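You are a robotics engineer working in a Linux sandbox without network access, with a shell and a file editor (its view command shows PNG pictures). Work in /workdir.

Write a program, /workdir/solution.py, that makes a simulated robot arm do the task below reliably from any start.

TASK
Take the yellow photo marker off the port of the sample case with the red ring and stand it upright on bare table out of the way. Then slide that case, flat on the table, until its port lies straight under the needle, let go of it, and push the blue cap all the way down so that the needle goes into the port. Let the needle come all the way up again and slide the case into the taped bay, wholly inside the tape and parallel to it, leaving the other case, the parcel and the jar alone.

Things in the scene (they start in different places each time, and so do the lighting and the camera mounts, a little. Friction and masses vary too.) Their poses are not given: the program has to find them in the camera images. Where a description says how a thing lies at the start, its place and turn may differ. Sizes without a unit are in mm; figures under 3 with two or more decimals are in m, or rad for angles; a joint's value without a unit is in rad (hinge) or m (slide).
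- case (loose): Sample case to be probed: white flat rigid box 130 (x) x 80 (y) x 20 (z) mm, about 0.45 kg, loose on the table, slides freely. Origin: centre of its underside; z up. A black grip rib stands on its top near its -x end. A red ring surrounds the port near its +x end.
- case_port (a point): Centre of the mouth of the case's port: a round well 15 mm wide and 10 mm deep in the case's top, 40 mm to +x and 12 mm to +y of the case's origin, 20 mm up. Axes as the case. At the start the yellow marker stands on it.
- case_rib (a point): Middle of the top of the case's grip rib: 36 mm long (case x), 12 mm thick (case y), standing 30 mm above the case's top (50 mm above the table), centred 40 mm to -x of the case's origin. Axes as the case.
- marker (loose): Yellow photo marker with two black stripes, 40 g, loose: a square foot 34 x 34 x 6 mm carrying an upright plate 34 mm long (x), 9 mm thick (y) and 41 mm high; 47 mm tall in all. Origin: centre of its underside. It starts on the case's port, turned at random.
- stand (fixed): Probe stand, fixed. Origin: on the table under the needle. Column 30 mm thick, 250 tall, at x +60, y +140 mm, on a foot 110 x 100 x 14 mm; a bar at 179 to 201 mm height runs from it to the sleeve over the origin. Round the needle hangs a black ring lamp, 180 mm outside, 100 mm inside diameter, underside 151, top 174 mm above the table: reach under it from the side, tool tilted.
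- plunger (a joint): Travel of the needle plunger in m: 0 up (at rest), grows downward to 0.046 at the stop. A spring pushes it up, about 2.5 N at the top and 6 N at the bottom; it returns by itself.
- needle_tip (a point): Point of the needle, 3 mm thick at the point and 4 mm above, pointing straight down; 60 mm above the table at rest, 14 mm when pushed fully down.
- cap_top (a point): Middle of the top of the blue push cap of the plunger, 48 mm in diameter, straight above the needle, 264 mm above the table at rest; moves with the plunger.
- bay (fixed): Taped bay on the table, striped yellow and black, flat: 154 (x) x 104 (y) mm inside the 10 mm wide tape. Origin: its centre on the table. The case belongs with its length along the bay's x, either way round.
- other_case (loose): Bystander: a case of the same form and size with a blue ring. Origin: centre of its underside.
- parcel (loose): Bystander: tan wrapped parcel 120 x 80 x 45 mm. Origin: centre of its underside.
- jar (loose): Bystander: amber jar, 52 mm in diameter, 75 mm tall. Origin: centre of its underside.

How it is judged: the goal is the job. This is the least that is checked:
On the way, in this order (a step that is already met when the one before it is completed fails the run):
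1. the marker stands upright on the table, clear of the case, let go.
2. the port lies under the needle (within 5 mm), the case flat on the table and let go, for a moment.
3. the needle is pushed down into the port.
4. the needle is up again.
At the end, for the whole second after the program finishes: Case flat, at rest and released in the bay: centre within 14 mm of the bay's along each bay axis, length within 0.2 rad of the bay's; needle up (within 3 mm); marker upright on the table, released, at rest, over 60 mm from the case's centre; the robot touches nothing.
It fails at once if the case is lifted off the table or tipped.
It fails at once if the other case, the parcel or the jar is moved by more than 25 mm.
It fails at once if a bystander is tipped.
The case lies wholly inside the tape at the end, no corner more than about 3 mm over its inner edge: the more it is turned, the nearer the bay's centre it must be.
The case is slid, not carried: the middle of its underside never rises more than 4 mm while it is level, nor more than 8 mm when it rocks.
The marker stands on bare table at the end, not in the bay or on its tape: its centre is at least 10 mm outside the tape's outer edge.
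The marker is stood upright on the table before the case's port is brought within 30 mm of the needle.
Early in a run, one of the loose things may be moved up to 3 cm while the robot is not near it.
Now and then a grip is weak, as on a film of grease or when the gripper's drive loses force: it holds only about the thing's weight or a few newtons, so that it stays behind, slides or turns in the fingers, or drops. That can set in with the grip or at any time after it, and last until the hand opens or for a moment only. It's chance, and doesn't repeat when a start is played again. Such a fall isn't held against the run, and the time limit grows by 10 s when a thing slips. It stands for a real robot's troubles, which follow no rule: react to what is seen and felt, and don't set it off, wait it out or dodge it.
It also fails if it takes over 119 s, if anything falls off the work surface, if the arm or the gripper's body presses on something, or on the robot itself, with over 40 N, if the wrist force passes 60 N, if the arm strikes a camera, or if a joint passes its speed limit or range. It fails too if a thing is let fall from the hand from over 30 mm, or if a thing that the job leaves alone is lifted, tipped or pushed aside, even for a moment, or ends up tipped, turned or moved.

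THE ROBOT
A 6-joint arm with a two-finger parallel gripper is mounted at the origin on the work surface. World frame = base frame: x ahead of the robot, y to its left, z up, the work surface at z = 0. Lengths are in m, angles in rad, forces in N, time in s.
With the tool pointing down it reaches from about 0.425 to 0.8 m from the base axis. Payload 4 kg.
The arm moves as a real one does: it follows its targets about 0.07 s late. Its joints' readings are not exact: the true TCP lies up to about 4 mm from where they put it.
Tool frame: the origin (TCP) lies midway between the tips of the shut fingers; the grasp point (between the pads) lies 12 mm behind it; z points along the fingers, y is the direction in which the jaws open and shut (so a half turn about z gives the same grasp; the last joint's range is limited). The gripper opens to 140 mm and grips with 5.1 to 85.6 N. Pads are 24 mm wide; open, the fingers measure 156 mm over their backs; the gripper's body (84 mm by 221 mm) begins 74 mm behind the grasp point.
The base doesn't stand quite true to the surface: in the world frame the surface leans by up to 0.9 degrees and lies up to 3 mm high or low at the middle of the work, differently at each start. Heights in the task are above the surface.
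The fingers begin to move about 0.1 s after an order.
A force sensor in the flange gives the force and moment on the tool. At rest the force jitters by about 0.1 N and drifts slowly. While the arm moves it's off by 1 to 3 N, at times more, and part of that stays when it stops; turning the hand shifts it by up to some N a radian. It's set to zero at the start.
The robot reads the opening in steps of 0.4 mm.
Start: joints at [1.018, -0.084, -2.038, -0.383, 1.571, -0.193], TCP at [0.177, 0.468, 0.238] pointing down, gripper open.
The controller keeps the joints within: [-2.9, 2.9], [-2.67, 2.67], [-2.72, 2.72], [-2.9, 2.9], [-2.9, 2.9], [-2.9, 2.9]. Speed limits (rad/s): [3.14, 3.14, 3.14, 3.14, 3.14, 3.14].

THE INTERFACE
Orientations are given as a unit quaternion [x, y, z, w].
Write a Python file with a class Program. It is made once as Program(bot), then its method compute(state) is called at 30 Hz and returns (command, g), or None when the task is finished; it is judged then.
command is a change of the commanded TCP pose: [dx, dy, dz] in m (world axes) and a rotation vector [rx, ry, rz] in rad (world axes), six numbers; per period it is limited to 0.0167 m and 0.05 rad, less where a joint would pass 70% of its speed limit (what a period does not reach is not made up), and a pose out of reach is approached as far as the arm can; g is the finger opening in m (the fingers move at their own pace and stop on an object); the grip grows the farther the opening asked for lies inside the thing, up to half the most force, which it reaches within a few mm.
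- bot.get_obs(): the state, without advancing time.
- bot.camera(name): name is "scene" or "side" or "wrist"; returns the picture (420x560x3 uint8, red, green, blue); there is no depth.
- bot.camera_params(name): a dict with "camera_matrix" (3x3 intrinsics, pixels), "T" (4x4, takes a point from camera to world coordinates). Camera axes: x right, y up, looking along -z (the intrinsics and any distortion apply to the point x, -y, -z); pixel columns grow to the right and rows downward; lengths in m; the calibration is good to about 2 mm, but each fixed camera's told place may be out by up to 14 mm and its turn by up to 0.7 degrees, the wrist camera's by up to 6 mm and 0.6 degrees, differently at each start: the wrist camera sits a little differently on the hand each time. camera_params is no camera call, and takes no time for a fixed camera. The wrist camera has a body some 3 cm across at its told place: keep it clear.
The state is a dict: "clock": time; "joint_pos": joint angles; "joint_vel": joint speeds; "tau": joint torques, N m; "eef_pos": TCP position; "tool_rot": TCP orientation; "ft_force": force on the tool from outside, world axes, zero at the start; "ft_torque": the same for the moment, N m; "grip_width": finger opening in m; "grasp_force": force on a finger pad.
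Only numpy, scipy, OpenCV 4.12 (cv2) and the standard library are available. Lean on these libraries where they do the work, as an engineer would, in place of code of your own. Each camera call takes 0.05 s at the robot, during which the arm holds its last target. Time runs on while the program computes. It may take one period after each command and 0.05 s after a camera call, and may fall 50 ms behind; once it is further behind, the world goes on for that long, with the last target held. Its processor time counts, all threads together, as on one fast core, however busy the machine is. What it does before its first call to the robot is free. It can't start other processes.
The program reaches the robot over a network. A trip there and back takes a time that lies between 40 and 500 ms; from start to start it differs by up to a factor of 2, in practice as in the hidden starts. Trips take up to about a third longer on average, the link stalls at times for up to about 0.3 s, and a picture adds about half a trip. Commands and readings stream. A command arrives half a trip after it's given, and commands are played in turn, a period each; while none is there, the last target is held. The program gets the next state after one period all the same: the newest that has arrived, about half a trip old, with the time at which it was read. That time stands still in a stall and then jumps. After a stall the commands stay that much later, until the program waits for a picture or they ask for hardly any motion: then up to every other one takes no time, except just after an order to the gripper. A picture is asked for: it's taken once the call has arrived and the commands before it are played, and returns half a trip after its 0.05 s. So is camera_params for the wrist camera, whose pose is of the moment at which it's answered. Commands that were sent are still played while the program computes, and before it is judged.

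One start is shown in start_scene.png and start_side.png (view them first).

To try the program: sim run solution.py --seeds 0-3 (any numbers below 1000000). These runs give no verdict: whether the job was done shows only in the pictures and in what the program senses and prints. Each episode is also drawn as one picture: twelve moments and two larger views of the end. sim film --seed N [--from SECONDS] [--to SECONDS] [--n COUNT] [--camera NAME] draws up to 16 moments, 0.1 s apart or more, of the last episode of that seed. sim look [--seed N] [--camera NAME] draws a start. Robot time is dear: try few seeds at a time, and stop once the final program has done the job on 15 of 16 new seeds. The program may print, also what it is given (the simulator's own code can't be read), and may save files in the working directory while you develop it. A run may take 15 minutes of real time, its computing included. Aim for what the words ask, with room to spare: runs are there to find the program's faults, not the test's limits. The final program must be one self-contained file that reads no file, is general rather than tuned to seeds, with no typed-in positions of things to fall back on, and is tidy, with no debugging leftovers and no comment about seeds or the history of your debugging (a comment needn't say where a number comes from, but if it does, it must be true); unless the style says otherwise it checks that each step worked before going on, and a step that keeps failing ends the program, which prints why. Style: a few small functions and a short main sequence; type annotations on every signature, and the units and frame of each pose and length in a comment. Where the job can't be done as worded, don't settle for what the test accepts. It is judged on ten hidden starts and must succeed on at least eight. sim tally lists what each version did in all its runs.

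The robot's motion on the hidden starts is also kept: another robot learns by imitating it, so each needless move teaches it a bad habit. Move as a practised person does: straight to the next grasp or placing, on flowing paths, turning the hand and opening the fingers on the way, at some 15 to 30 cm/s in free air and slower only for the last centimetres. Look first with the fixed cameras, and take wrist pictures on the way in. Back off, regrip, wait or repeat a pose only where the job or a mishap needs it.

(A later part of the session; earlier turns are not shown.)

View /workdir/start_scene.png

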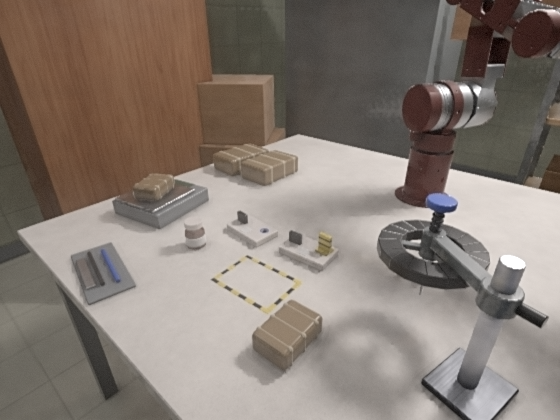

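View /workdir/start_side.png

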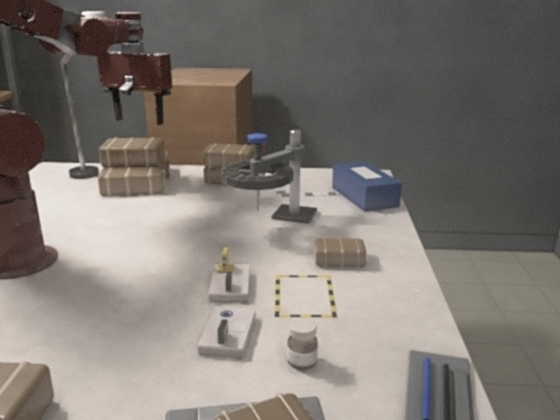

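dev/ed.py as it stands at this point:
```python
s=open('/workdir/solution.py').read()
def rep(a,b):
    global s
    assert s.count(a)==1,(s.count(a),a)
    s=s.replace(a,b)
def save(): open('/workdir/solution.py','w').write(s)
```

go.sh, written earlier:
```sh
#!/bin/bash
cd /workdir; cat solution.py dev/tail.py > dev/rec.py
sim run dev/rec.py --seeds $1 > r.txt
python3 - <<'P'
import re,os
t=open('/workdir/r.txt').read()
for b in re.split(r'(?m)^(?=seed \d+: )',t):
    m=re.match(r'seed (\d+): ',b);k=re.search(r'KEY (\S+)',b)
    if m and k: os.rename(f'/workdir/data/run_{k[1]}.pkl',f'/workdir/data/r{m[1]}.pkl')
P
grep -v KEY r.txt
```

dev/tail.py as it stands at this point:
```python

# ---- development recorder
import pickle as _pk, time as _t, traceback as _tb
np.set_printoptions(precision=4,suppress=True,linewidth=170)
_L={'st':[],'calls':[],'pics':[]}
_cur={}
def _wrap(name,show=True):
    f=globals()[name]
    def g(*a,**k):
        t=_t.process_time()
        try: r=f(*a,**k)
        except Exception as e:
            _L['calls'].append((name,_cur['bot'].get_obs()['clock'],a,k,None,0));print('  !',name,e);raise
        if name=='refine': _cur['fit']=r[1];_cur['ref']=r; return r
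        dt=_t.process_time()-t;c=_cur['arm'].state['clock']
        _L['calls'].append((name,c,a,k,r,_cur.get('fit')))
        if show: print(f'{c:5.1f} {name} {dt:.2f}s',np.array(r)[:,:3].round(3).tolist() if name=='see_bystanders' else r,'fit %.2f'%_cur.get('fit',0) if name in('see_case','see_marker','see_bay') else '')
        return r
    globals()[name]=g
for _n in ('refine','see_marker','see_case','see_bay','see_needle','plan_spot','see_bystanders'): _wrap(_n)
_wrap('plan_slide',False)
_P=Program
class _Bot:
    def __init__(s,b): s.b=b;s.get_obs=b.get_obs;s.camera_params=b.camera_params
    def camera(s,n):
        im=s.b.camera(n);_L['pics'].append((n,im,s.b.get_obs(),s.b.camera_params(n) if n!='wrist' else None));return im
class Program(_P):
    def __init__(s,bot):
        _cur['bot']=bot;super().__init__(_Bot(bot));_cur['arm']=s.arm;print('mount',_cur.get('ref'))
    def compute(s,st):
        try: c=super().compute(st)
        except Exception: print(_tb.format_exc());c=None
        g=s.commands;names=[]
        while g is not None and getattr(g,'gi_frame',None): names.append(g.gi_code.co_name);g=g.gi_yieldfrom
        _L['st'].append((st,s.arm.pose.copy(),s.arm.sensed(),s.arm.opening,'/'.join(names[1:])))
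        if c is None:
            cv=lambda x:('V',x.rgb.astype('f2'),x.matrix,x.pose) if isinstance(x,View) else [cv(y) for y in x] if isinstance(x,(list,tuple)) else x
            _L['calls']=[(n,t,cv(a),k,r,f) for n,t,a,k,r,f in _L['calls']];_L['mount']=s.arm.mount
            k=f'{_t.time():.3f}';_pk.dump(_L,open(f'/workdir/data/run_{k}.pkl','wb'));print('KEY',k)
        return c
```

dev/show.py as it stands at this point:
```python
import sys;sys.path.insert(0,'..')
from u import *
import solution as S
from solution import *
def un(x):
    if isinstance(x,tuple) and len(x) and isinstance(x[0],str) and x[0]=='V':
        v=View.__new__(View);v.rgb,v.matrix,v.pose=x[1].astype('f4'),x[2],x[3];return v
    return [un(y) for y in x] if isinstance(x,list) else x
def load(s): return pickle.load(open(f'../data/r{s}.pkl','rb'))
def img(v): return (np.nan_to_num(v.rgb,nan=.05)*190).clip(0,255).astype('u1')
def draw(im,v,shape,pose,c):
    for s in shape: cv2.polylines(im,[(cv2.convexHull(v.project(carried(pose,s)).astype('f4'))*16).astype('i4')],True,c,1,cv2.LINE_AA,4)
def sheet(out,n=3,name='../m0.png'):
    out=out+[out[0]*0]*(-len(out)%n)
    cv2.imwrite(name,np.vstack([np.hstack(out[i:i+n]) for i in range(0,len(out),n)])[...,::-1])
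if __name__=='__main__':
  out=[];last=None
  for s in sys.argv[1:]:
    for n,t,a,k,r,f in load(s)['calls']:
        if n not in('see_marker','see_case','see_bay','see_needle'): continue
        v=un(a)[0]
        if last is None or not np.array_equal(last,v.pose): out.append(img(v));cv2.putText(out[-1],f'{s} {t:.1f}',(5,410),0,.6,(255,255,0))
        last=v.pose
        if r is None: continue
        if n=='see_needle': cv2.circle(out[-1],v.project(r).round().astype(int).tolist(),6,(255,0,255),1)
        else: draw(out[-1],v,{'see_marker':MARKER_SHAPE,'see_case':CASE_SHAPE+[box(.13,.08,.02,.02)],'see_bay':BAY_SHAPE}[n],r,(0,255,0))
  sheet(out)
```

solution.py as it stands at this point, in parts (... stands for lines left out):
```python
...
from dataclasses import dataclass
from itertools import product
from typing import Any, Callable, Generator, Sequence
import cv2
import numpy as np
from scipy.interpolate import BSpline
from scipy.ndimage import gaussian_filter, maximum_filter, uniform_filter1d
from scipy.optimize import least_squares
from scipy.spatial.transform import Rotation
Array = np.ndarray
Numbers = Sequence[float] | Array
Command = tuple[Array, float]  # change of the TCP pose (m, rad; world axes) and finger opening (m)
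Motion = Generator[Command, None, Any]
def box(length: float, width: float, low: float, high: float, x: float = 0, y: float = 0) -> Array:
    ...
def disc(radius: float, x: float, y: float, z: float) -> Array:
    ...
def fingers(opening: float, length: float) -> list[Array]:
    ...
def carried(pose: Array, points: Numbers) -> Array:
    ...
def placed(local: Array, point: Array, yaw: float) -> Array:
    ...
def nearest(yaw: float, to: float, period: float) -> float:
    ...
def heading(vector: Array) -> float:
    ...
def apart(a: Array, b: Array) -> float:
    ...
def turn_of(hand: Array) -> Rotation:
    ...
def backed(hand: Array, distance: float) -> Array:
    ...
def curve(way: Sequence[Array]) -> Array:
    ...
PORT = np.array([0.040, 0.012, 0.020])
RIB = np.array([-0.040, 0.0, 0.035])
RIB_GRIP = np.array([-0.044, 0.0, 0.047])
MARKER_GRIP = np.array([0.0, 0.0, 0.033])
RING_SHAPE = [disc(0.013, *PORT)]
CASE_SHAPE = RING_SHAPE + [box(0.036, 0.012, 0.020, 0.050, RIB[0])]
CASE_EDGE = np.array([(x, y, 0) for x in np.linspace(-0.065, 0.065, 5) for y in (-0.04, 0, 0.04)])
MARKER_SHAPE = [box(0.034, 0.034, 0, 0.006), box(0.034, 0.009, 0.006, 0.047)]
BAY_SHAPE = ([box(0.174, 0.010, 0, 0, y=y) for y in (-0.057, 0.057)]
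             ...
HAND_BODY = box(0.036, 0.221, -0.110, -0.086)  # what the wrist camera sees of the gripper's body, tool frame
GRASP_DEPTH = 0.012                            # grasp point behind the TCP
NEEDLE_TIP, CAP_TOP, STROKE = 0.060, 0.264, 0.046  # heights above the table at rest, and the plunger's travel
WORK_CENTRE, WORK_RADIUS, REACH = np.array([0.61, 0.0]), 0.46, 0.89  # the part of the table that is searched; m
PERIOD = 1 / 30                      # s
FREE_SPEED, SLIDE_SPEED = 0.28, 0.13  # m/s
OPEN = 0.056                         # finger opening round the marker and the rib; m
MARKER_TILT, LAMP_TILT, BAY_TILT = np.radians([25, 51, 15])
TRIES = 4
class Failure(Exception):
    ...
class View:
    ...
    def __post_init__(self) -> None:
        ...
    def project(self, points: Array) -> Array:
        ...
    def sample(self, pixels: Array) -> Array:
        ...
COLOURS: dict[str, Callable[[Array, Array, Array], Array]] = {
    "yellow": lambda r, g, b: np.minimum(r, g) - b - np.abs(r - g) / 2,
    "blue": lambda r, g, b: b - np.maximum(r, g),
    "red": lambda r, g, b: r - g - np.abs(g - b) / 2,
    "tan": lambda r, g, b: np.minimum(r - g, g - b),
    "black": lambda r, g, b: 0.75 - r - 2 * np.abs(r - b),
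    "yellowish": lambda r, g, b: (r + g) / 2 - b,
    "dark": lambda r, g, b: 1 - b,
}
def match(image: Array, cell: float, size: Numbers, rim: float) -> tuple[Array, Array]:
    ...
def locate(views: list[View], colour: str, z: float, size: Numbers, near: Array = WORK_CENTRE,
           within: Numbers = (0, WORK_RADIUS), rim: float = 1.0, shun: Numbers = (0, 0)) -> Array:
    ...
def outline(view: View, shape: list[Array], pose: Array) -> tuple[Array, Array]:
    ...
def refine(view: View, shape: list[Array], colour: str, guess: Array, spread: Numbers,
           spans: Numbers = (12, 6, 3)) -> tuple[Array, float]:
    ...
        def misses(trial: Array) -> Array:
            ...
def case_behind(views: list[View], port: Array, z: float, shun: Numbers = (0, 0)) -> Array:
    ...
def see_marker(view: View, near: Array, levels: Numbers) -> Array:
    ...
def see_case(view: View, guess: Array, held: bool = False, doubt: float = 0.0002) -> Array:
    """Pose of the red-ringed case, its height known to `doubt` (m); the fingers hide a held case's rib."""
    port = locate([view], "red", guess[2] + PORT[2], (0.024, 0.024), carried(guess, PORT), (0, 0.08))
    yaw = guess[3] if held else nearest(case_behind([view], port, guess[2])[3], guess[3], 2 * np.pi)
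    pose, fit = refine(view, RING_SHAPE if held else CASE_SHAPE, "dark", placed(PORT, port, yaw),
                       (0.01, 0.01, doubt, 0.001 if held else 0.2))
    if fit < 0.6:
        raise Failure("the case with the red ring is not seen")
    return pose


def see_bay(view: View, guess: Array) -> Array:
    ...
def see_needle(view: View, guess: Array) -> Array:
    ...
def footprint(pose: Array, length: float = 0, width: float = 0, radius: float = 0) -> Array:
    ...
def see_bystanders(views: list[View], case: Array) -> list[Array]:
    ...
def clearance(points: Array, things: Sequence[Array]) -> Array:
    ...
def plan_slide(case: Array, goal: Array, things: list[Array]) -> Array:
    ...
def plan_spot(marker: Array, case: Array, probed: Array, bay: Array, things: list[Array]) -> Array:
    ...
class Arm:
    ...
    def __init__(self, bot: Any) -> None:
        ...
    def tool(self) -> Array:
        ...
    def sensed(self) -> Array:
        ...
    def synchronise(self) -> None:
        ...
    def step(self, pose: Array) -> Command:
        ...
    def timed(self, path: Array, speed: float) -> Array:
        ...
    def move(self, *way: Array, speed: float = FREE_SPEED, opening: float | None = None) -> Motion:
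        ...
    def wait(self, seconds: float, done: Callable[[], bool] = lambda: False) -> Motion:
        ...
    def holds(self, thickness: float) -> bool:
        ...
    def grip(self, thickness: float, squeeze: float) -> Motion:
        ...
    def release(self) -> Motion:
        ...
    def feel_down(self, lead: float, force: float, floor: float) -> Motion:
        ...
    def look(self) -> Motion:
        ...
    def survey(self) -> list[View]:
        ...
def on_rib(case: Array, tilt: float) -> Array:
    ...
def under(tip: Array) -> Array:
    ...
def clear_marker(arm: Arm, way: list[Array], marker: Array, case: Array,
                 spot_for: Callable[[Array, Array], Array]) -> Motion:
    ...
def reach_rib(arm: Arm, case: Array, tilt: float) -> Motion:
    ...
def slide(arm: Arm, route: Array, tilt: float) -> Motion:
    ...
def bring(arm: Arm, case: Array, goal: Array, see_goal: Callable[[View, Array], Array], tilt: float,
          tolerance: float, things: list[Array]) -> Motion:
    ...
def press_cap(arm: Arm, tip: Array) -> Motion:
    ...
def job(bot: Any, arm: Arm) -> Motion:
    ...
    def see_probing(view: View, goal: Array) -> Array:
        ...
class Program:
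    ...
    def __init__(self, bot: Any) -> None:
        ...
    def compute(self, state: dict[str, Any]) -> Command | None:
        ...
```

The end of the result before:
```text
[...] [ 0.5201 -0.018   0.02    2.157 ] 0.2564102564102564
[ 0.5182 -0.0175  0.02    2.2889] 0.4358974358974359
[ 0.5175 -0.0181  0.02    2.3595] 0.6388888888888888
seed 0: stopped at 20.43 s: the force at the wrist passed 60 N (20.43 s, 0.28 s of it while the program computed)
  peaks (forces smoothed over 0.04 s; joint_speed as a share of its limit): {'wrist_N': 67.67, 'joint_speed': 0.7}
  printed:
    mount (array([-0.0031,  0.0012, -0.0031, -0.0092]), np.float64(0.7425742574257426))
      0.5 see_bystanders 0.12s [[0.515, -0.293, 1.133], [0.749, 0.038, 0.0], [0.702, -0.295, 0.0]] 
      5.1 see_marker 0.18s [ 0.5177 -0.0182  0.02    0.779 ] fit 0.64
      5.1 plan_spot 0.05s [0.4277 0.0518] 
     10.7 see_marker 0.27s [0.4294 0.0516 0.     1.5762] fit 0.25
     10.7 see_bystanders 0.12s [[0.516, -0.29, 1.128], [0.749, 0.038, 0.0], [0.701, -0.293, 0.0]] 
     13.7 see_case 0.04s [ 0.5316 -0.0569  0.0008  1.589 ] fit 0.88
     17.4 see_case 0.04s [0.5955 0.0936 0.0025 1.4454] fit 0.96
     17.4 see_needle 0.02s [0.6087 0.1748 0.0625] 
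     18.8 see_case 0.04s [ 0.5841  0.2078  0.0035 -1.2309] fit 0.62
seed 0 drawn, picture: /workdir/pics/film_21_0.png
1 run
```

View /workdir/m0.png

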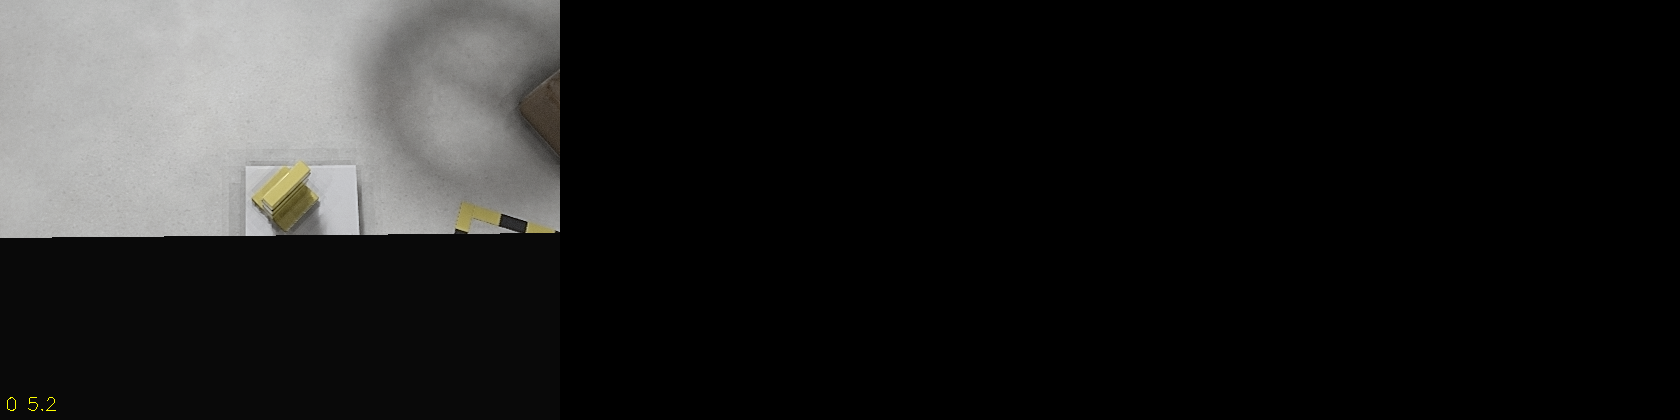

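```bash
cd /workdir; sim film --seed 0 --from 13.6 --to 19 --n 9 --camera wrist
```

View /workdir/pics/film_21_0.png

```text
picture: /workdir/pics/part_0_0.png
```

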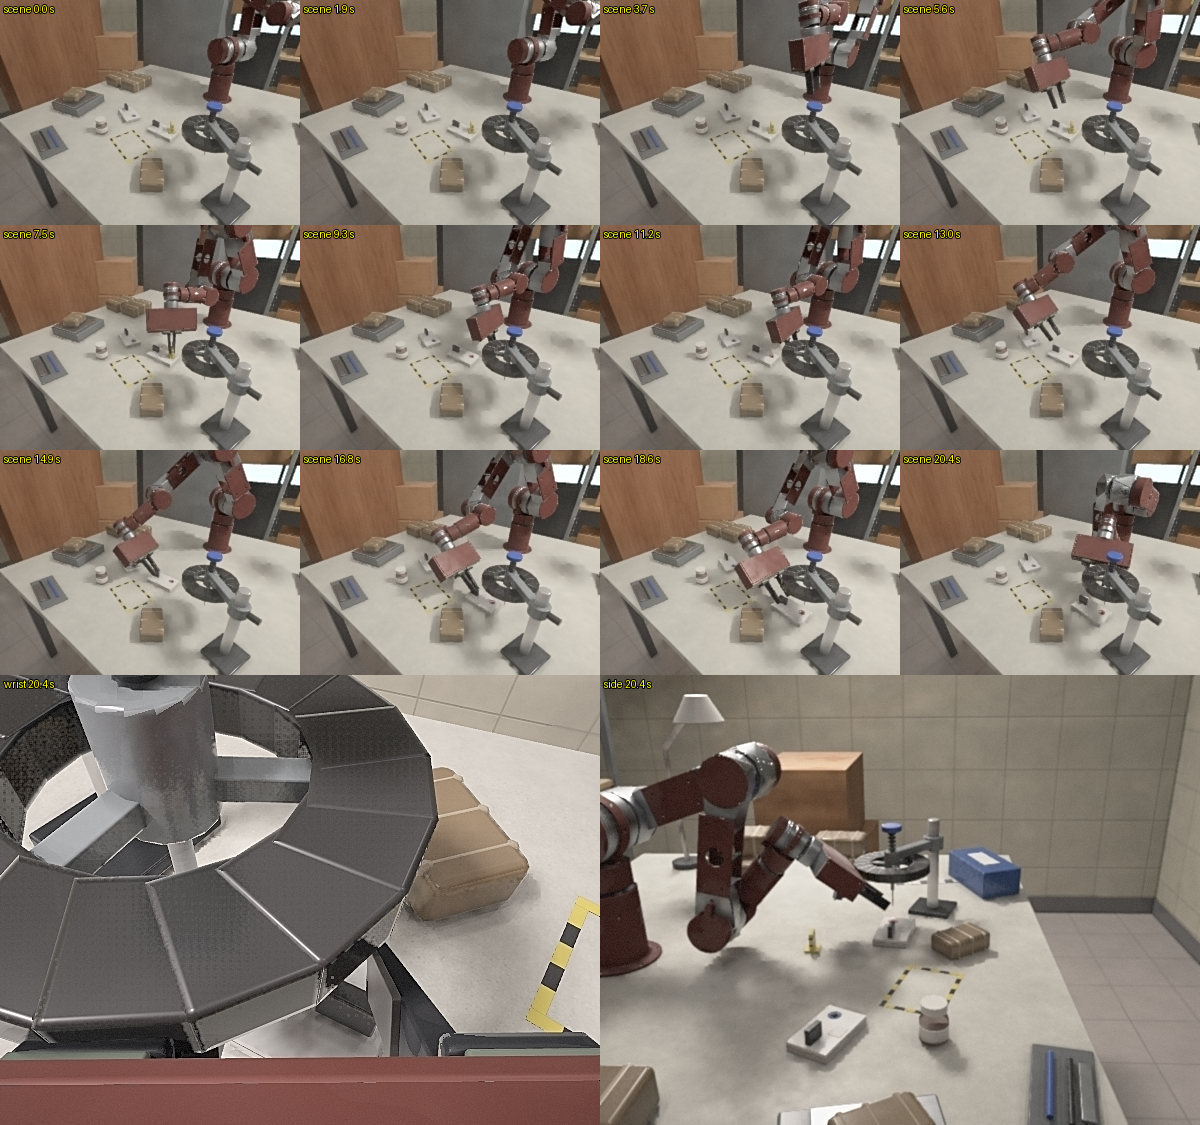

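View /workdir/pics/part_0_0.png

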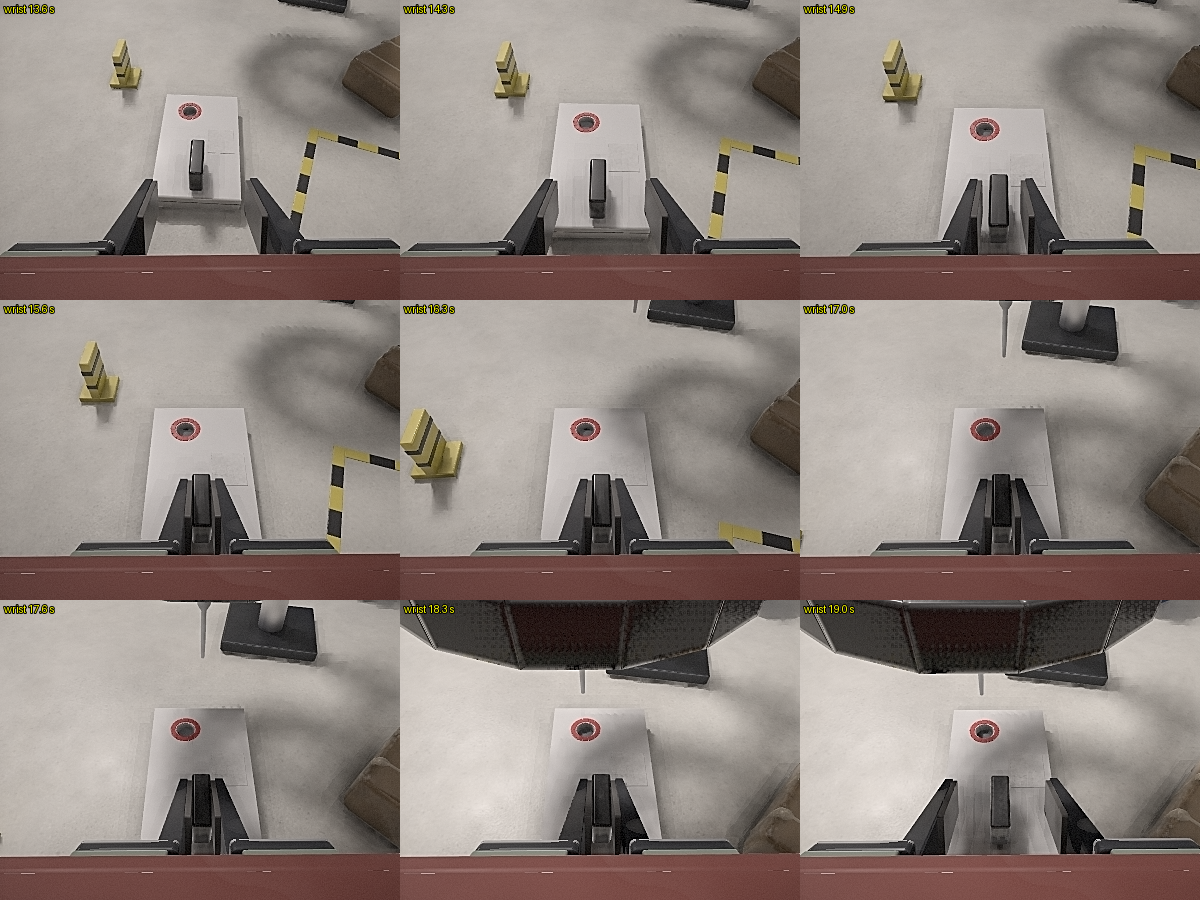

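```bash
cd /workdir/dev; python3 - <<'E'
from ed import *
rep('''    yaw = guess[3] if held else nearest(case_behind([view], port, guess[2])[3], guess[3], 2 * np.pi)
    pose, fit = refine(view, RING_SHAPE if held else CASE_SHAPE, "dark", placed(PORT, port, yaw),
                       (0.01, 0.01, doubt, 0.001 if held else 0.2))
''','''    rough = placed(PORT, port, guess[3])
    if not held:
        rib = locate([view], "black", guess[2] + RIB[2], (0.02, 0.02), carried(rough, RIB), (0, 0.06))
        rough = placed(PORT, port, nearest(heading(port - rib) - heading(PORT - RIB), guess[3], 2 * np.pi))
    pose, fit = refine(view, RING_SHAPE if held else CASE_SHAPE, "dark", rough,
                       (0.01, 0.01, doubt, 0.001 if held else 0.2))
''')
save()
E
cat > tail.py <<'E'

# ---- development recorder
import pickle as _pk, time as _t, traceback as _tb
np.set_printoptions(precision=4,suppress=True,linewidth=170)
_cur={}
def _put(*x): _pk.dump(x,_cur['f']);_cur['f'].flush()
def _cv(x):
    if isinstance(x,View): return ('V',x.idx,x.matrix,x.pose,x.__dict__.get('mask'))
    return [_cv(y) for y in x] if isinstance(x,(list,tuple)) else x
_pi=View.__post_init__
def _pi2(s): s.idx=_cur['n'];_pi(s)
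View.__post_init__=_pi2
def _wrap(name,show=True):
    f=globals()[name]
    def g(*a,**k):
        if name=='refine':
            r=f(*a,**k);_cur['fit']=_cur.get('fit',[])+[round(r[1],2)];_cur['ref']=r;return r
        if isinstance(a[0],View): a[0].mask=np.packbits(np.isnan(a[0].rgb[...,0]))
        t=_t.process_time();_cur['fit']=[];c=_cur['arm'].state['clock']
        try: r=f(*a,**k)
        except Exception as e:
            _put('calls',name,c,_cv(a),k,None,0);print(f'{c:5.1f} !',name,e,sorted(map(float,_cur['fit'])));raise
        dt=_t.process_time()-t
        _put('calls',name,c,_cv(a),k,r,_cur['fit'])
        if show: print(f'{c:5.1f} {name} {dt:.2f}s',np.array(r)[:,:3].round(3).tolist() if name=='see_bystanders' else r,sorted(map(float,_cur['fit']))[::-1])
        return r
    globals()[name]=g
for _n in ('refine','see_marker','see_case','see_bay','see_needle','plan_spot','see_bystanders'): _wrap(_n)
_wrap('plan_slide',False)
_P=Program
class _Bot:
    def __init__(s,b): s.b=b;s.get_obs=b.get_obs;s.camera_params=b.camera_params
    def camera(s,n):
        im=s.b.camera(n);_cur['n']+=1;_put('pics',n,im,s.b.get_obs(),s.b.camera_params(n) if n!='wrist' else None);return im
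class Program(_P):
    def __init__(s,bot):
        k=f'{_t.time():.4f}';print('KEY',k);_cur.update(f=open(f'/workdir/data/run_{k}.pkl','wb'),n=-1)
        super().__init__(_Bot(bot));_cur['arm']=s.arm;print('mount',_cur.get('ref'));_put('mount',s.arm.mount)
    def compute(s,st):
        try: c=super().compute(st)
        except Exception: print(_tb.format_exc());c=None
        g=s.commands;names=[]
        while g is not None and getattr(g,'gi_frame',None): names.append(g.gi_code.co_name);g=g.gi_yieldfrom
        _put('st',s.arm.state,s.arm.pose.copy(),s.arm.sensed(),s.arm.opening,'/'.join(names[1:]))
        return c
E
python3 - <<'E'
s=open('show.py').read()
a=s.index('def un');b=s.index('def img')
s=s[:a]+'''_last={}
def un(x):
    if isinstance(x,tuple) and len(x) and isinstance(x[0],str) and x[0]=='V':
        v=View(_last['L']['pics'][x[1]][1],x[2],x[3])
        if x[4] is not None: v.rgb[np.unpackbits(x[4]).reshape(420,560)>0]=np.nan
        return v
    return [un(y) for y in x] if isinstance(x,list) else x
def load(s):
    L={'st':[],'calls':[],'pics':[],'mount':[]};f=open(f'../data/r{s}.pkl','rb')
    while True:
        try: x=pickle.load(f)
        except Exception: break
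        L[x[0]].append(x[1:])
    _last['L']=L;return L
'''+s[b:]
open('show.py','w').write(s)
E
cat > tr.py <<'E'
from show import *
L=load(sys.argv[1]);t0,t1,n=map(float,sys.argv[2:5])
for i,(st,p,m,g,name) in enumerate(L['st']):
    if t0<=st['clock']<=t1 and i%int(n)==0: print(f"{st['clock']:5.2f} {name:28s}",(p*[1e3,1e3,1e3,57.3,57.3]).round(1),'z %.2f'%(m[2]*1e3),'F',st['ft_force'].round(1),'g %.1f %.1f %.1fN'%(g*1e3,st['grip_width']*1e3,st['grasp_force']))
E
./go.sh 0; python3 show.py 0
```

View /workdir/m0.png

```text
seed 0: ran (32.06 s, 0.28 s of it while the program computed)
  peaks (forces smoothed over 0.04 s; joint_speed as a share of its limit): {'wrist_N': 15.23, 'joint_speed': 0.51}
  printed:
    mount (array([-0.0031,  0.0012, -0.0031, -0.0092]), np.float64(0.7425742574257426))
      0.5 see_bystanders 0.12s [[0.515, -0.293, 1.133], [0.749, 0.038, 0.0], [0.702, -0.295, 0.0]] []
      5.1 see_marker 0.21s [ 0.5177 -0.0182  0.02    0.779 ] [0.9, 0.9, 0.87, 0.64, 0.64, 0.2]
      5.1 plan_spot 0.05s [0.4277 0.0518] []
     10.7 see_marker 0.31s [0.4297 0.0515 0.     1.5803] [1.0, 0.64, 0.29, 0.27, 0.25, 0.2]
     10.7 see_bystanders 0.12s [[0.516, -0.291, 1.126], [0.749, 0.038, 0.0], [0.702, -0.295, 0.0]] []
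     13.7 see_case 0.06s [ 0.5316 -0.0566  0.0006  1.5891] [0.86]
     17.4 see_case 0.02s [0.5954 0.0936 0.0023 1.4454] [1.0]
     17.4 see_needle 0.02s [0.6087 0.1752 0.0623] []
     18.8 see_case 0.07s [0.6151 0.1329 0.0032 1.4326] [0.77]
     18.8 see_needle 0.02s [0.6092 0.1746 0.0632] []
    Stopped: the cap's stop was not felt.
seed 0 drawn, picture: /workdir/pics/film_22_0.png
1 run
```

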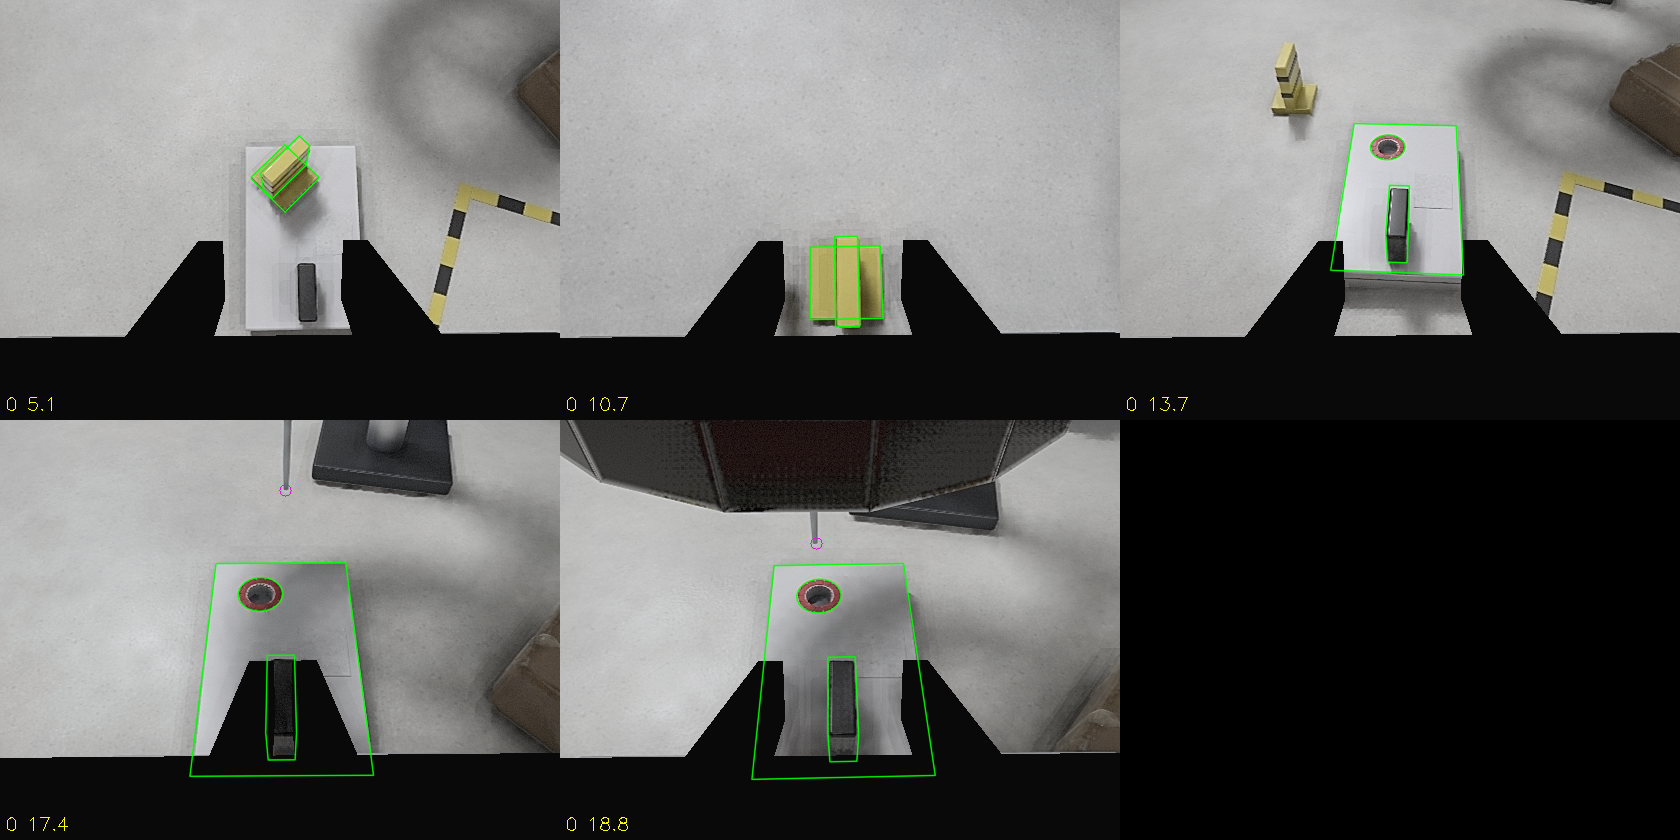

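```bash
cd /workdir/dev; python3 tr.py 0 6.2 10.5 4; echo; python3 tr.py 0 14.3 18.8 3; echo; python3 tr.py 0 20.8 24.5 2; python3 tr.py 0 24.5 30 12
```

```text
 6.26 clear_marker/move            [511.1 -35.   83.9  50.9  25.1] z 114.95 F [-1.5 -1.2  2.1] g 56.0 55.8 0.0N
 6.39 clear_marker/move            [513.1 -26.1  70.5  46.7  25. ] z 106.82 F [ 0.3 -1.1  2.3] g 56.0 55.8 0.0N
 6.53 clear_marker/move            [515.9 -20.4  58.7  44.9  25. ] z 97.33 F [-0.1 -1.9  2. ] g 56.0 55.8 0.0N
 6.67 clear_marker/move            [517.5 -18.4  53.5  44.6  25. ] z 84.84 F [ 2.4 -1.1  2.3] g 56.0 55.8 0.0N
 6.77 clear_marker/grip/wait       [517.7 -18.2  53.   44.6  25. ] z 74.03 F [ 1.1 -1.1  1.8] g 8.0 55.8 0.0N
 6.91 clear_marker/grip/wait       [517.7 -18.2  53.   44.6  25. ] z 59.63 F [0.8 0.  2.1] g 8.0 55.8 0.0N
 7.06 clear_marker/grip/wait       [517.7 -18.2  53.   44.6  25. ] z 54.34 F [ 1.7 -1.   1.7] g 8.0 55.8 0.0N
 7.18 clear_marker/grip/wait       [517.7 -18.2  53.   44.6  25. ] z 54.66 F [ 1.3 -0.8  2.5] g 8.0 53.3 0.0N
 7.30 clear_marker/grip/wait       [517.7 -18.2  53.   44.6  25. ] z 54.34 F [ 1.8 -0.9  2.1] g 8.0 31.8 0.0N
 7.43 clear_marker/grip/wait       [517.7 -18.2  53.   44.6  25. ] z 54.06 F [ 1.8 -0.9  2.2] g 8.0 10.2 0.0N
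 7.58 clear_marker                 [517.6 -18.2  54.2  44.6  25. ] z 54.22 F [ 2.1 -0.8  2.9] g 8.0 8.8 36.4N
 7.72 clear_marker                 [513.8 -15.2  64.6  44.6  25. ] z 54.21 F [ 2.1 -1.3  3.3] g 8.0 8.8 36.4N
 7.86 clear_marker                 [497.5  -2.5  67.   46.7  25. ] z 54.21 F [ 2.5 -1.2  3.5] g 8.0 8.8 36.4N
 7.99 clear_marker                 [486.1   6.3  67.   52.1  25. ] z 56.77 F [ 1.1 -2.  -0.8] g 8.0 8.8 36.4N
 8.12 clear_marker                 [476.2  14.   67.   57.8  25. ] z 69.49 F [ 2.4 -0.9  6.4] g 8.0 8.8 36.4N
 8.26 clear_marker                 [467.1  21.1  67.   63.6  25. ] z 66.60 F [ 3.  -0.4  1.5] g 8.0 8.8 36.4N
 8.39 clear_marker                 [458.3  27.9  66.9  69.4  25. ] z 67.12 F [ 0.8 -0.8  2.6] g 8.0 8.8 36.4N
 8.51 clear_marker                 [449.6  34.7  65.8  75.2  25. ] z 67.36 F [0.5 1.1 1.5] g 8.0 8.8 36.4N
 8.66 clear_marker                 [441.   41.4  62.7  81.   25. ] z 67.42 F [ 0.3 -2.1  0.6] g 8.0 8.8 36.4N
 8.78 clear_marker                 [433.1  47.5  55.9  86.3  25. ] z 67.68 F [ 2.7 -1.9  1.9] g 8.0 8.8 36.4N
 8.88 clear_marker                 [428.5  51.1  45.   89.4  25. ] z 66.11 F [-1.  -0.2  1. ] g 8.0 8.8 36.4N
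 9.06 clear_marker                 [427.7  51.8  37.3  90.   25. ] z 62.63 F [-2.2 -0.8  2.2] g 8.0 8.8 36.4N
 9.18 clear_marker                 [427.7  51.8  36.   90.   25. ] z 56.97 F [-1.9 -0.5  2.2] g 8.0 8.8 36.4N
 9.32 clear_marker/feel_down       [427.7  51.8  36.   90.   25. ] z 44.73 F [-1.5  0.4  1.4] g 8.0 8.8 36.4N
 9.45 clear_marker/feel_down       [427.7  51.8  35.3  90.   25. ] z 36.92 F [-2.1 -0.2  1.1] g 8.0 8.8 36.4N
 9.60 clear_marker/feel_down       [427.7  51.8  34.1  90.   25. ] z 36.56 F [-1.4 -0.6  2.5] g 8.0 8.8 36.4N
 9.70 clear_marker/feel_down       [427.7  51.8  34.1  90.   25. ] z 36.60 F [-2.1 -0.4  1.8] g 8.0 8.8 36.4N
 9.85 clear_marker/feel_down       [427.7  51.8  33.7  90.   25. ] z 36.23 F [-1.6 -0.3  2.5] g 8.0 8.8 36.4N
 9.99 clear_marker/release/wait    [427.7  51.8  32.9  90.   25. ] z 35.02 F [-2.4 -0.4  5. ] g 56.0 8.8 36.3N
10.12 clear_marker/release/wait    [427.7  51.8  32.9  90.   25. ] z 35.02 F [-2.4 -0.3  4.6] g 56.0 8.8 36.4N
10.25 clear_marker/look/wait       [427.7  51.8  32.9  90.   25. ] z 34.95 F [-4.5 -0.5 12.9] g 56.0 8.8 36.6N

14.32 reach_rib/move               [ 532.4 -100.6   47.6   91.1   51. ] z 67.48 F [-2.8 -1.   4.5] g 56.0 55.8 0.0N
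14.40 bring/grip/wait              [ 532.4 -100.6   47.6   91.1   51. ] z 58.83 F [-1.4 -2.2  3.4] g 10.5 55.8 0.0N
14.49 bring/grip/wait              [ 532.4 -100.6   47.6   91.1   51. ] z 51.90 F [-2.2  0.1  3.4] g 10.5 55.8 0.0N
14.63 bring/grip/wait              [ 532.4 -100.6   47.6   91.1   51. ] z 49.91 F [-1.8 -2.3  3.9] g 10.5 55.8 0.0N
14.71 bring/grip/wait              [ 532.4 -100.6   47.6   91.1   51. ] z 49.69 F [-1.9 -1.5  3.8] g 10.5 55.8 0.0N
14.83 bring/grip/wait              [ 532.4 -100.6   47.6   91.1   51. ] z 49.28 F [-2.4 -1.7  3.7] g 10.5 40.5 0.0N
14.94 bring/grip/wait              [ 532.4 -100.6   47.6   91.1   51. ] z 48.89 F [-2.1 -1.9  3.8] g 10.5 17.9 0.0N
14.97 bring/grip/wait              [ 532.4 -100.6   47.6   91.1   51. ] z 48.73 F [-3.6 -1.8  5. ] g 10.5 14.2 0.8N
15.07 bring/slide                  [ 532.5 -100.4   48.2   91.    51. ] z 48.70 F [-3.  -1.9  4.9] g 10.5 11.7 42.8N
15.22 bring/slide                  [533.6 -97.6  48.2  90.9  51. ] z 48.70 F [-3.4 -2.   6.3] g 10.5 11.7 42.8N
15.32 bring/slide                  [536.6 -89.9  48.2  90.5  51. ] z 48.69 F [-3.9 -2.   7.3] g 10.5 11.7 42.8N
15.43 bring/slide                  [540.9 -78.7  48.2  89.9  51. ] z 48.69 F [-4.1 -2.3  7.5] g 10.5 11.7 42.8N
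15.53 bring/slide                  [545.5 -66.9  48.2  89.2  51. ] z 48.70 F [-4.2 -3.8  7.5] g 10.5 11.7 42.8N
15.62 bring/slide                  [550.  -55.2  48.2  88.6  51. ] z 48.73 F [-1.5 -4.2  5.5] g 10.5 11.7 42.8N
15.69 bring/slide                  [554.5 -43.4  48.3  87.9  51. ] z 48.79 F [-2.2 -4.4  4.8] g 10.5 11.7 42.8N
15.78 bring/slide                  [559.1 -31.6  48.4  87.3  51. ] z 48.87 F [-2.3 -2.8  5.5] g 10.5 11.7 42.8N
15.93 bring/slide                  [563.6 -19.9  48.5  86.6  51. ] z 49.02 F [-2.6 -2.8  5.9] g 10.5 11.7 42.8N
16.02 bring/slide                  [568.1  -8.1  48.6  86.   51. ] z 49.08 F [-3.  -4.6  5.5] g 10.5 11.7 42.8N
16.10 bring/slide                  [572.6   3.6  48.7  85.4  51. ] z 49.17 F [-1.7 -2.7  6.5] g 10.5 11.7 42.8N
16.22 bring/slide                  [577.2  15.4  48.8  84.7  51. ] z 49.28 F [-2.2 -3.8  5.5] g 10.5 11.7 42.8N
16.33 bring/slide                  [581.7  27.1  48.9  84.1  51. ] z 49.41 F [-1.9 -2.6  3.1] g 10.5 11.7 42.8N
16.40 bring/slide                  [585.6  37.3  49.   83.5  51. ] z 49.47 F [-3.4 -3.3  3.3] g 10.5 11.7 42.8N
16.50 bring/slide                  [588.5  44.8  49.1  83.1  51. ] z 49.58 F [-1.9 -2.2  3. ] g 10.5 11.7 42.8N
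16.58 bring/slide                  [590.   48.9  49.2  82.9  51. ] z 49.65 F [-2.5 -2.4  2.5] g 10.5 11.7 42.8N
16.74 bring/slide                  [590.6  50.2  49.3  82.8  51. ] z 49.81 F [-1.8 -2.4  2.8] g 10.5 11.7 42.8N
16.80 bring/look/wait              [590.6  50.3  49.3  82.8  51. ] z 49.84 F [-1.2 -1.4  3.4] g 10.5 11.7 42.8N
17.38 bring/slide                  [590.6  50.4  49.5  82.8  51. ] z 49.97 F [-2.1 -1.8  2.8] g 10.5 11.7 42.8N
17.50 bring/slide                  [592.9  55.4  49.5  82.6  51. ] z 49.98 F [-2.6 -1.6  2.6] g 10.5 11.7 42.8N
17.60 bring/slide                  [598.1  67.3  49.5  82.1  51. ] z 49.99 F [-2.4 -1.6  2.1] g 10.5 11.7 42.8N
17.69 bring/slide                  [603.5  79.5  49.5  81.7  51. ] z 50.00 F [-2.4 -1.1  1.7] g 10.5 11.7 42.8N
17.76 bring/slide                  [607.3  88.1  49.6  81.3  51. ] z 50.09 F [-2.  -1.4  1.3] g 10.5 11.7 42.8N
17.87 bring/slide                  [608.4  90.7  49.9  81.2  51. ] z 50.36 F [-2.6 -4.1  0.3] g 10.5 11.7 42.8N
17.99 bring/release/wait           [608.4  90.7  50.2  81.2  51. ] z 50.59 F [-2.1 -0.2 -0.1] g 56.0 11.7 42.8N
18.10 bring/release/wait           [608.4  90.7  50.2  81.2  51. ] z 50.35 F [-1.6 -2.1  1.6] g 56.0 11.7 42.8N
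18.21 bring/release/wait           [608.4  90.7  50.2  81.2  51. ] z 50.24 F [-2.6 -1.4  3.7] g 56.0 11.7 42.8N
18.29 bring/look/wait              [608.4  90.7  50.2  81.2  51. ] z 50.28 F [-2.  -1.   2.7] g 56.0 11.7 42.8N

20.83 press_cap/move               [609.2 174.6 287.3  81.4  51. ] z 299.31 F [-1.3 -0.8  5.5] g 0.0 0.4 0.0N
20.91 press_cap/move               [609.2 174.6 282.7  81.4  51. ] z 293.10 F [-1.7 -0.7  2. ] g 0.0 0.4 0.0N
20.98 press_cap/move               [609.2 174.6 278.1  81.4  51. ] z 291.00 F [-1.1 -2.1  2.6] g 0.0 0.4 0.0N
21.03 press_cap/move               [609.2 174.6 273.4  81.4  51. ] z 291.93 F [-1.4 -0.8  4.2] g 0.0 0.4 0.0N
21.12 press_cap/move               [609.2 174.6 268.8  81.4  51. ] z 292.42 F [-1.6 -1.1  4. ] g 0.0 0.4 0.0N
21.18 press_cap/move               [609.2 174.6 264.1  81.4  51. ] z 291.08 F [-1.4 -1.1  5.7] g 0.0 0.4 0.0N
21.25 press_cap/move               [609.2 174.6 259.5  81.4  51. ] z 286.13 F [-0.2 -1.3  5.1] g 0.0 0.4 0.0N
21.31 press_cap/move               [609.2 174.6 254.8  81.4  51. ] z 280.80 F [ 0.1 -2.2  3.6] g 0.0 0.4 1.9N
21.38 press_cap/move               [609.2 174.6 250.2  81.4  51. ] z 278.12 F [-3.8 -2.4  8.9] g 0.0 0.4 1.6N
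21.44 press_cap/move               [609.2 174.6 246.1  81.4  51. ] z 273.93 F [-4.2 -1.7  8.5] g 0.0 0.4 1.8N
21.52 press_cap/move               [609.2 174.6 243.4  81.4  51. ] z 268.04 F [-1.6 -1.8  7.8] g 0.0 0.4 1.9N
21.57 press_cap/move               [609.2 174.6 242.2  81.4  51. ] z 264.59 F [-1.7 -0.9  8. ] g 0.0 0.4 2.1N
21.63 press_cap/move               [609.2 174.6 242.   81.4  51. ] z 259.82 F [-1.6 -1.5  8.3] g 0.0 0.4 2.3N
21.68 press_cap/feel_down          [609.2 174.6 242.   81.4  51. ] z 256.32 F [-1.7 -0.9  8.7] g 0.0 0.4 2.4N
21.75 press_cap/feel_down          [609.2 174.6 242.   81.4  51. ] z 251.64 F [-1.7 -0.2  9.3] g 0.0 0.4 2.6N
21.82 press_cap/feel_down          [609.2 174.6 242.   81.4  51. ] z 247.18 F [-0.2 -1.1  9.5] g 0.0 0.4 2.8N
21.88 press_cap/feel_down          [609.2 174.6 242.   81.4  51. ] z 244.17 F [-0.5 -2.   9.1] g 0.0 0.4 2.8N
21.94 press_cap/feel_down          [609.2 174.6 241.2  81.4  51. ] z 242.35 F [-0.4 -1.   9.9] g 0.0 0.4 2.9N
22.04 press_cap/feel_down          [609.2 174.6 240.5  81.4  51. ] z 242.13 F [-2.2 -1.6 10.1] g 0.0 0.4 2.9N
22.11 press_cap/feel_down          [609.2 174.6 240.5  81.4  51. ] z 242.09 F [-1.8 -1.8  9.9] g 0.0 0.4 2.9N
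22.15 press_cap/feel_down          [609.2 174.6 240.4  81.4  51. ] z 242.04 F [-2.1 -1.3  9.6] g 0.0 0.4 2.9N
22.15 press_cap/feel_down          [609.2 174.6 240.4  81.4  51. ] z 242.04 F [-2.1 -1.3  9.6] g 0.0 0.4 2.9N
22.15 press_cap/feel_down          [609.2 174.6 240.4  81.4  51. ] z 242.04 F [-2.1 -1.3  9.6] g 0.0 0.4 2.9N
22.36 press_cap/feel_down          [609.2 174.6 239.6  81.4  51. ] z 241.08 F [-1.8 -1.   9.7] g 0.0 0.4 2.9N
22.46 press_cap/feel_down          [609.2 174.6 239.4  81.4  51. ] z 241.22 F [-2.6 -1.5 10.2] g 0.0 0.4 2.9N
22.52 press_cap/feel_down          [609.2 174.6 239.4  81.4  51. ] z 241.05 F [-2.3 -1.1 10. ] g 0.0 0.4 2.9N
22.57 press_cap/feel_down          [609.2 174.6 239.3  81.4  51. ] z 240.95 F [-3.  -1.5 10.3] g 0.0 0.4 2.9N
22.64 press_cap/feel_down          [609.2 174.6 239.2  81.4  51. ] z 240.77 F [-2.3 -1.6  9.8] g 0.0 0.4 2.9N
22.71 press_cap/feel_down          [609.2 174.6 239.2  81.4  51. ] z 240.76 F [-3.2 -1.7 10.6] g 0.0 0.4 2.9N
22.77 press_cap/feel_down          [609.2 174.6 238.4  81.4  51. ] z 239.90 F [-2.2 -1.9  9.5] g 0.0 0.4 3.0N
22.85 press_cap/feel_down          [609.2 174.6 238.   81.4  51. ] z 239.72 F [-1.8 -1.3  9.9] g 0.0 0.4 2.9N
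22.92 press_cap/feel_down          [609.2 174.6 238.   81.4  51. ] z 239.77 F [-2.8 -1.6 10.3] g 0.0 0.4 3.0N
22.98 press_cap/feel_down          [609.2 174.6 238.   81.4  51. ] z 239.59 F [-2.5 -1.6  9.9] g 0.0 0.4 3.0N
23.05 press_cap/feel_down          [609.2 174.6 238.   81.4  51. ] z 239.57 F [-3.1 -1.7 10.6] g 0.0 0.4 3.0N
23.08 press_cap/feel_down          [609.2 174.6 237.9  81.4  51. ] z 239.48 F [-3.8 -1.7 10.6] g 0.0 0.4 3.0N
23.15 press_cap/feel_down          [609.2 174.6 237.1  81.4  51. ] z 238.64 F [-2.6 -1.4  9.9] g 0.0 0.4 3.0N
23.25 press_cap/feel_down          [609.2 174.6 236.7  81.4  51. ] z 238.41 F [-2.7 -1.7 10.3] g 0.0 0.4 3.0N
23.32 press_cap/feel_down          [609.2 174.6 236.7  81.4  51. ] z 238.33 F [-2.5 -1.4 10. ] g 0.0 0.4 3.0N
23.39 press_cap/feel_down          [609.2 174.6 236.7  81.4  51. ] z 238.38 F [-3.3 -1.5 10. ] g 0.0 0.4 3.0N
23.46 press_cap/feel_down          [609.2 174.6 236.7  81.4  51. ] z 238.26 F [-3.6 -1.7 10.7] g 0.0 0.4 3.0N
23.47 press_cap/feel_down          [609.2 174.6 236.6  81.4  51. ] z 238.21 F [-3.8 -2.  10.3] g 0.0 0.4 3.0N
23.53 press_cap/feel_down          [609.2 174.6 235.9  81.4  51. ] z 237.40 F [-3.1 -1.2  9.9] g 0.0 0.4 3.1N
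23.65 press_cap/feel_down          [609.2 174.6 235.6  81.4  51. ] z 237.25 F [-3.9 -2.8 10.8] g 0.0 0.4 3.4N
23.68 press_cap/feel_down          [609.2 174.6 235.6  81.4  51. ] z 237.23 F [-4.2 -2.1 11.5] g 0.0 0.4 3.6N
23.75 press_cap/feel_down          [609.2 174.6 235.6  81.4  51. ] z 237.26 F [-4.3 -2.2 10.7] g 0.0 0.4 3.3N
23.81 press_cap/feel_down          [609.2 174.6 235.6  81.4  51. ] z 237.24 F [-4.2 -2.2 11.2] g 0.0 0.4 3.6N
23.90 press_cap/feel_down          [609.2 174.6 235.5  81.4  51. ] z 237.13 F [-7.5 -3.4 14. ] g 0.0 0.4 5.0N
23.98 press_cap/feel_down          [609.2 174.6 235.5  81.4  51. ] z 237.06 F [-10.3  -4.9  16.1] g 0.0 0.4 6.1N
24.04 press_cap/feel_down          [609.2 174.6 235.5  81.4  51. ] z 237.07 F [-10.2  -4.6  15.8] g 0.0 0.4 6.0N
24.06 press_cap/feel_down          [609.2 174.6 235.5  81.4  51. ] z 237.06 F [-10.1  -4.7  15.9] g 0.0 0.4 6.1N
24.06 press_cap/feel_down          [609.2 174.6 235.5  81.4  51. ] z 237.06 F [-10.1  -4.7  15.9] g 0.0 0.4 6.1N
24.06 press_cap/feel_down          [609.2 174.6 235.5  81.4  51. ] z 237.06 F [-10.1  -4.7  15.9] g 0.0 0.4 6.1N
24.29 press_cap/feel_down          [609.2 174.6 235.5  81.4  51. ] z 237.07 F [-10.1  -4.8  15.8] g 0.0 0.4 6.0N
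24.38 press_cap/feel_down          [609.2 174.6 235.5  81.4  51. ] z 237.07 F [-10.3  -4.9  15.7] g 0.0 0.4 6.0N
24.43 press_cap/feel_down          [609.2 174.6 235.5  81.4  51. ] z 237.06 F [-10.   -4.7  16.1] g 0.0 0.4 6.0N
24.49 press_cap/feel_down          [609.2 174.6 235.5  81.4  51. ] z 237.06 F [-9.8 -4.6 16. ] g 0.0 0.4 6.0N
24.62 press_cap/feel_down          [609.2 174.6 235.5  81.4  51. ] z 237.07 F [-10.2  -4.4  15.9] g 0.0 0.4 6.0N
25.04 press_cap/feel_down          [609.2 174.6 235.5  81.4  51. ] z 237.07 F [-10.1  -4.9  16.1] g 0.0 0.4 6.0N
25.45 press_cap/feel_down          [609.2 174.6 235.5  81.4  51. ] z 237.07 F [-10.1  -4.7  16.1] g 0.0 0.4 6.0N
25.78 press_cap/feel_down          [609.2 174.6 235.5  81.4  51. ] z 237.07 F [-9.9 -4.4 16. ] g 0.0 0.4 6.0N
26.23 press_cap/feel_down          [609.2 174.6 235.5  81.4  51. ] z 237.07 F [-10.1  -4.9  16. ] g 0.0 0.4 6.0N
26.65 press_cap/feel_down          [609.2 174.6 235.5  81.4  51. ] z 237.07 F [-10.   -4.8  15.9] g 0.0 0.4 6.0N
26.92 press_cap/feel_down          [609.2 174.6 235.5  81.4  51. ] z 237.06 F [-10.1  -4.7  15.9] g 0.0 0.4 6.0N
27.40 press_cap/feel_down          [609.2 174.6 235.5  81.4  51. ] z 237.07 F [-10.   -4.9  16. ] g 0.0 0.4 6.0N
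27.85 press_cap/move               [609.2 174.6 246.9  81.4  51. ] z 237.07 F [-10.4  -4.6  15.9] g 0.0 0.4 6.0N
28.22 press_cap/move               [609.2 174.6 289.9  81.4  51. ] z 250.40 F [-0.9 -1.3  8.4] g 0.0 0.4 2.3N
28.42 press_cap/move               [608.1 157.4 308.2  81.4  51. ] z 274.58 F [ 0.1 -1.6  7.5] g 0.0 0.4 1.3N
29.02 press_cap/move               [601.8  53.4 295.4  81.4  51. ] z 291.62 F [-0.6 -0.8  3.7] g 0.0 0.4 0.0N
29.45 press_cap/move               [600.4  29.3 189.9  81.4  51. ] z 314.24 F [-1.7 -1.   6. ] g 56.0 0.4 0.0N
29.85 press_cap/move               [605.   59.7  85.6  81.4  51. ] z 227.78 F [-0.6 -0.5  2.9] g 56.0 40.9 0.0N
```

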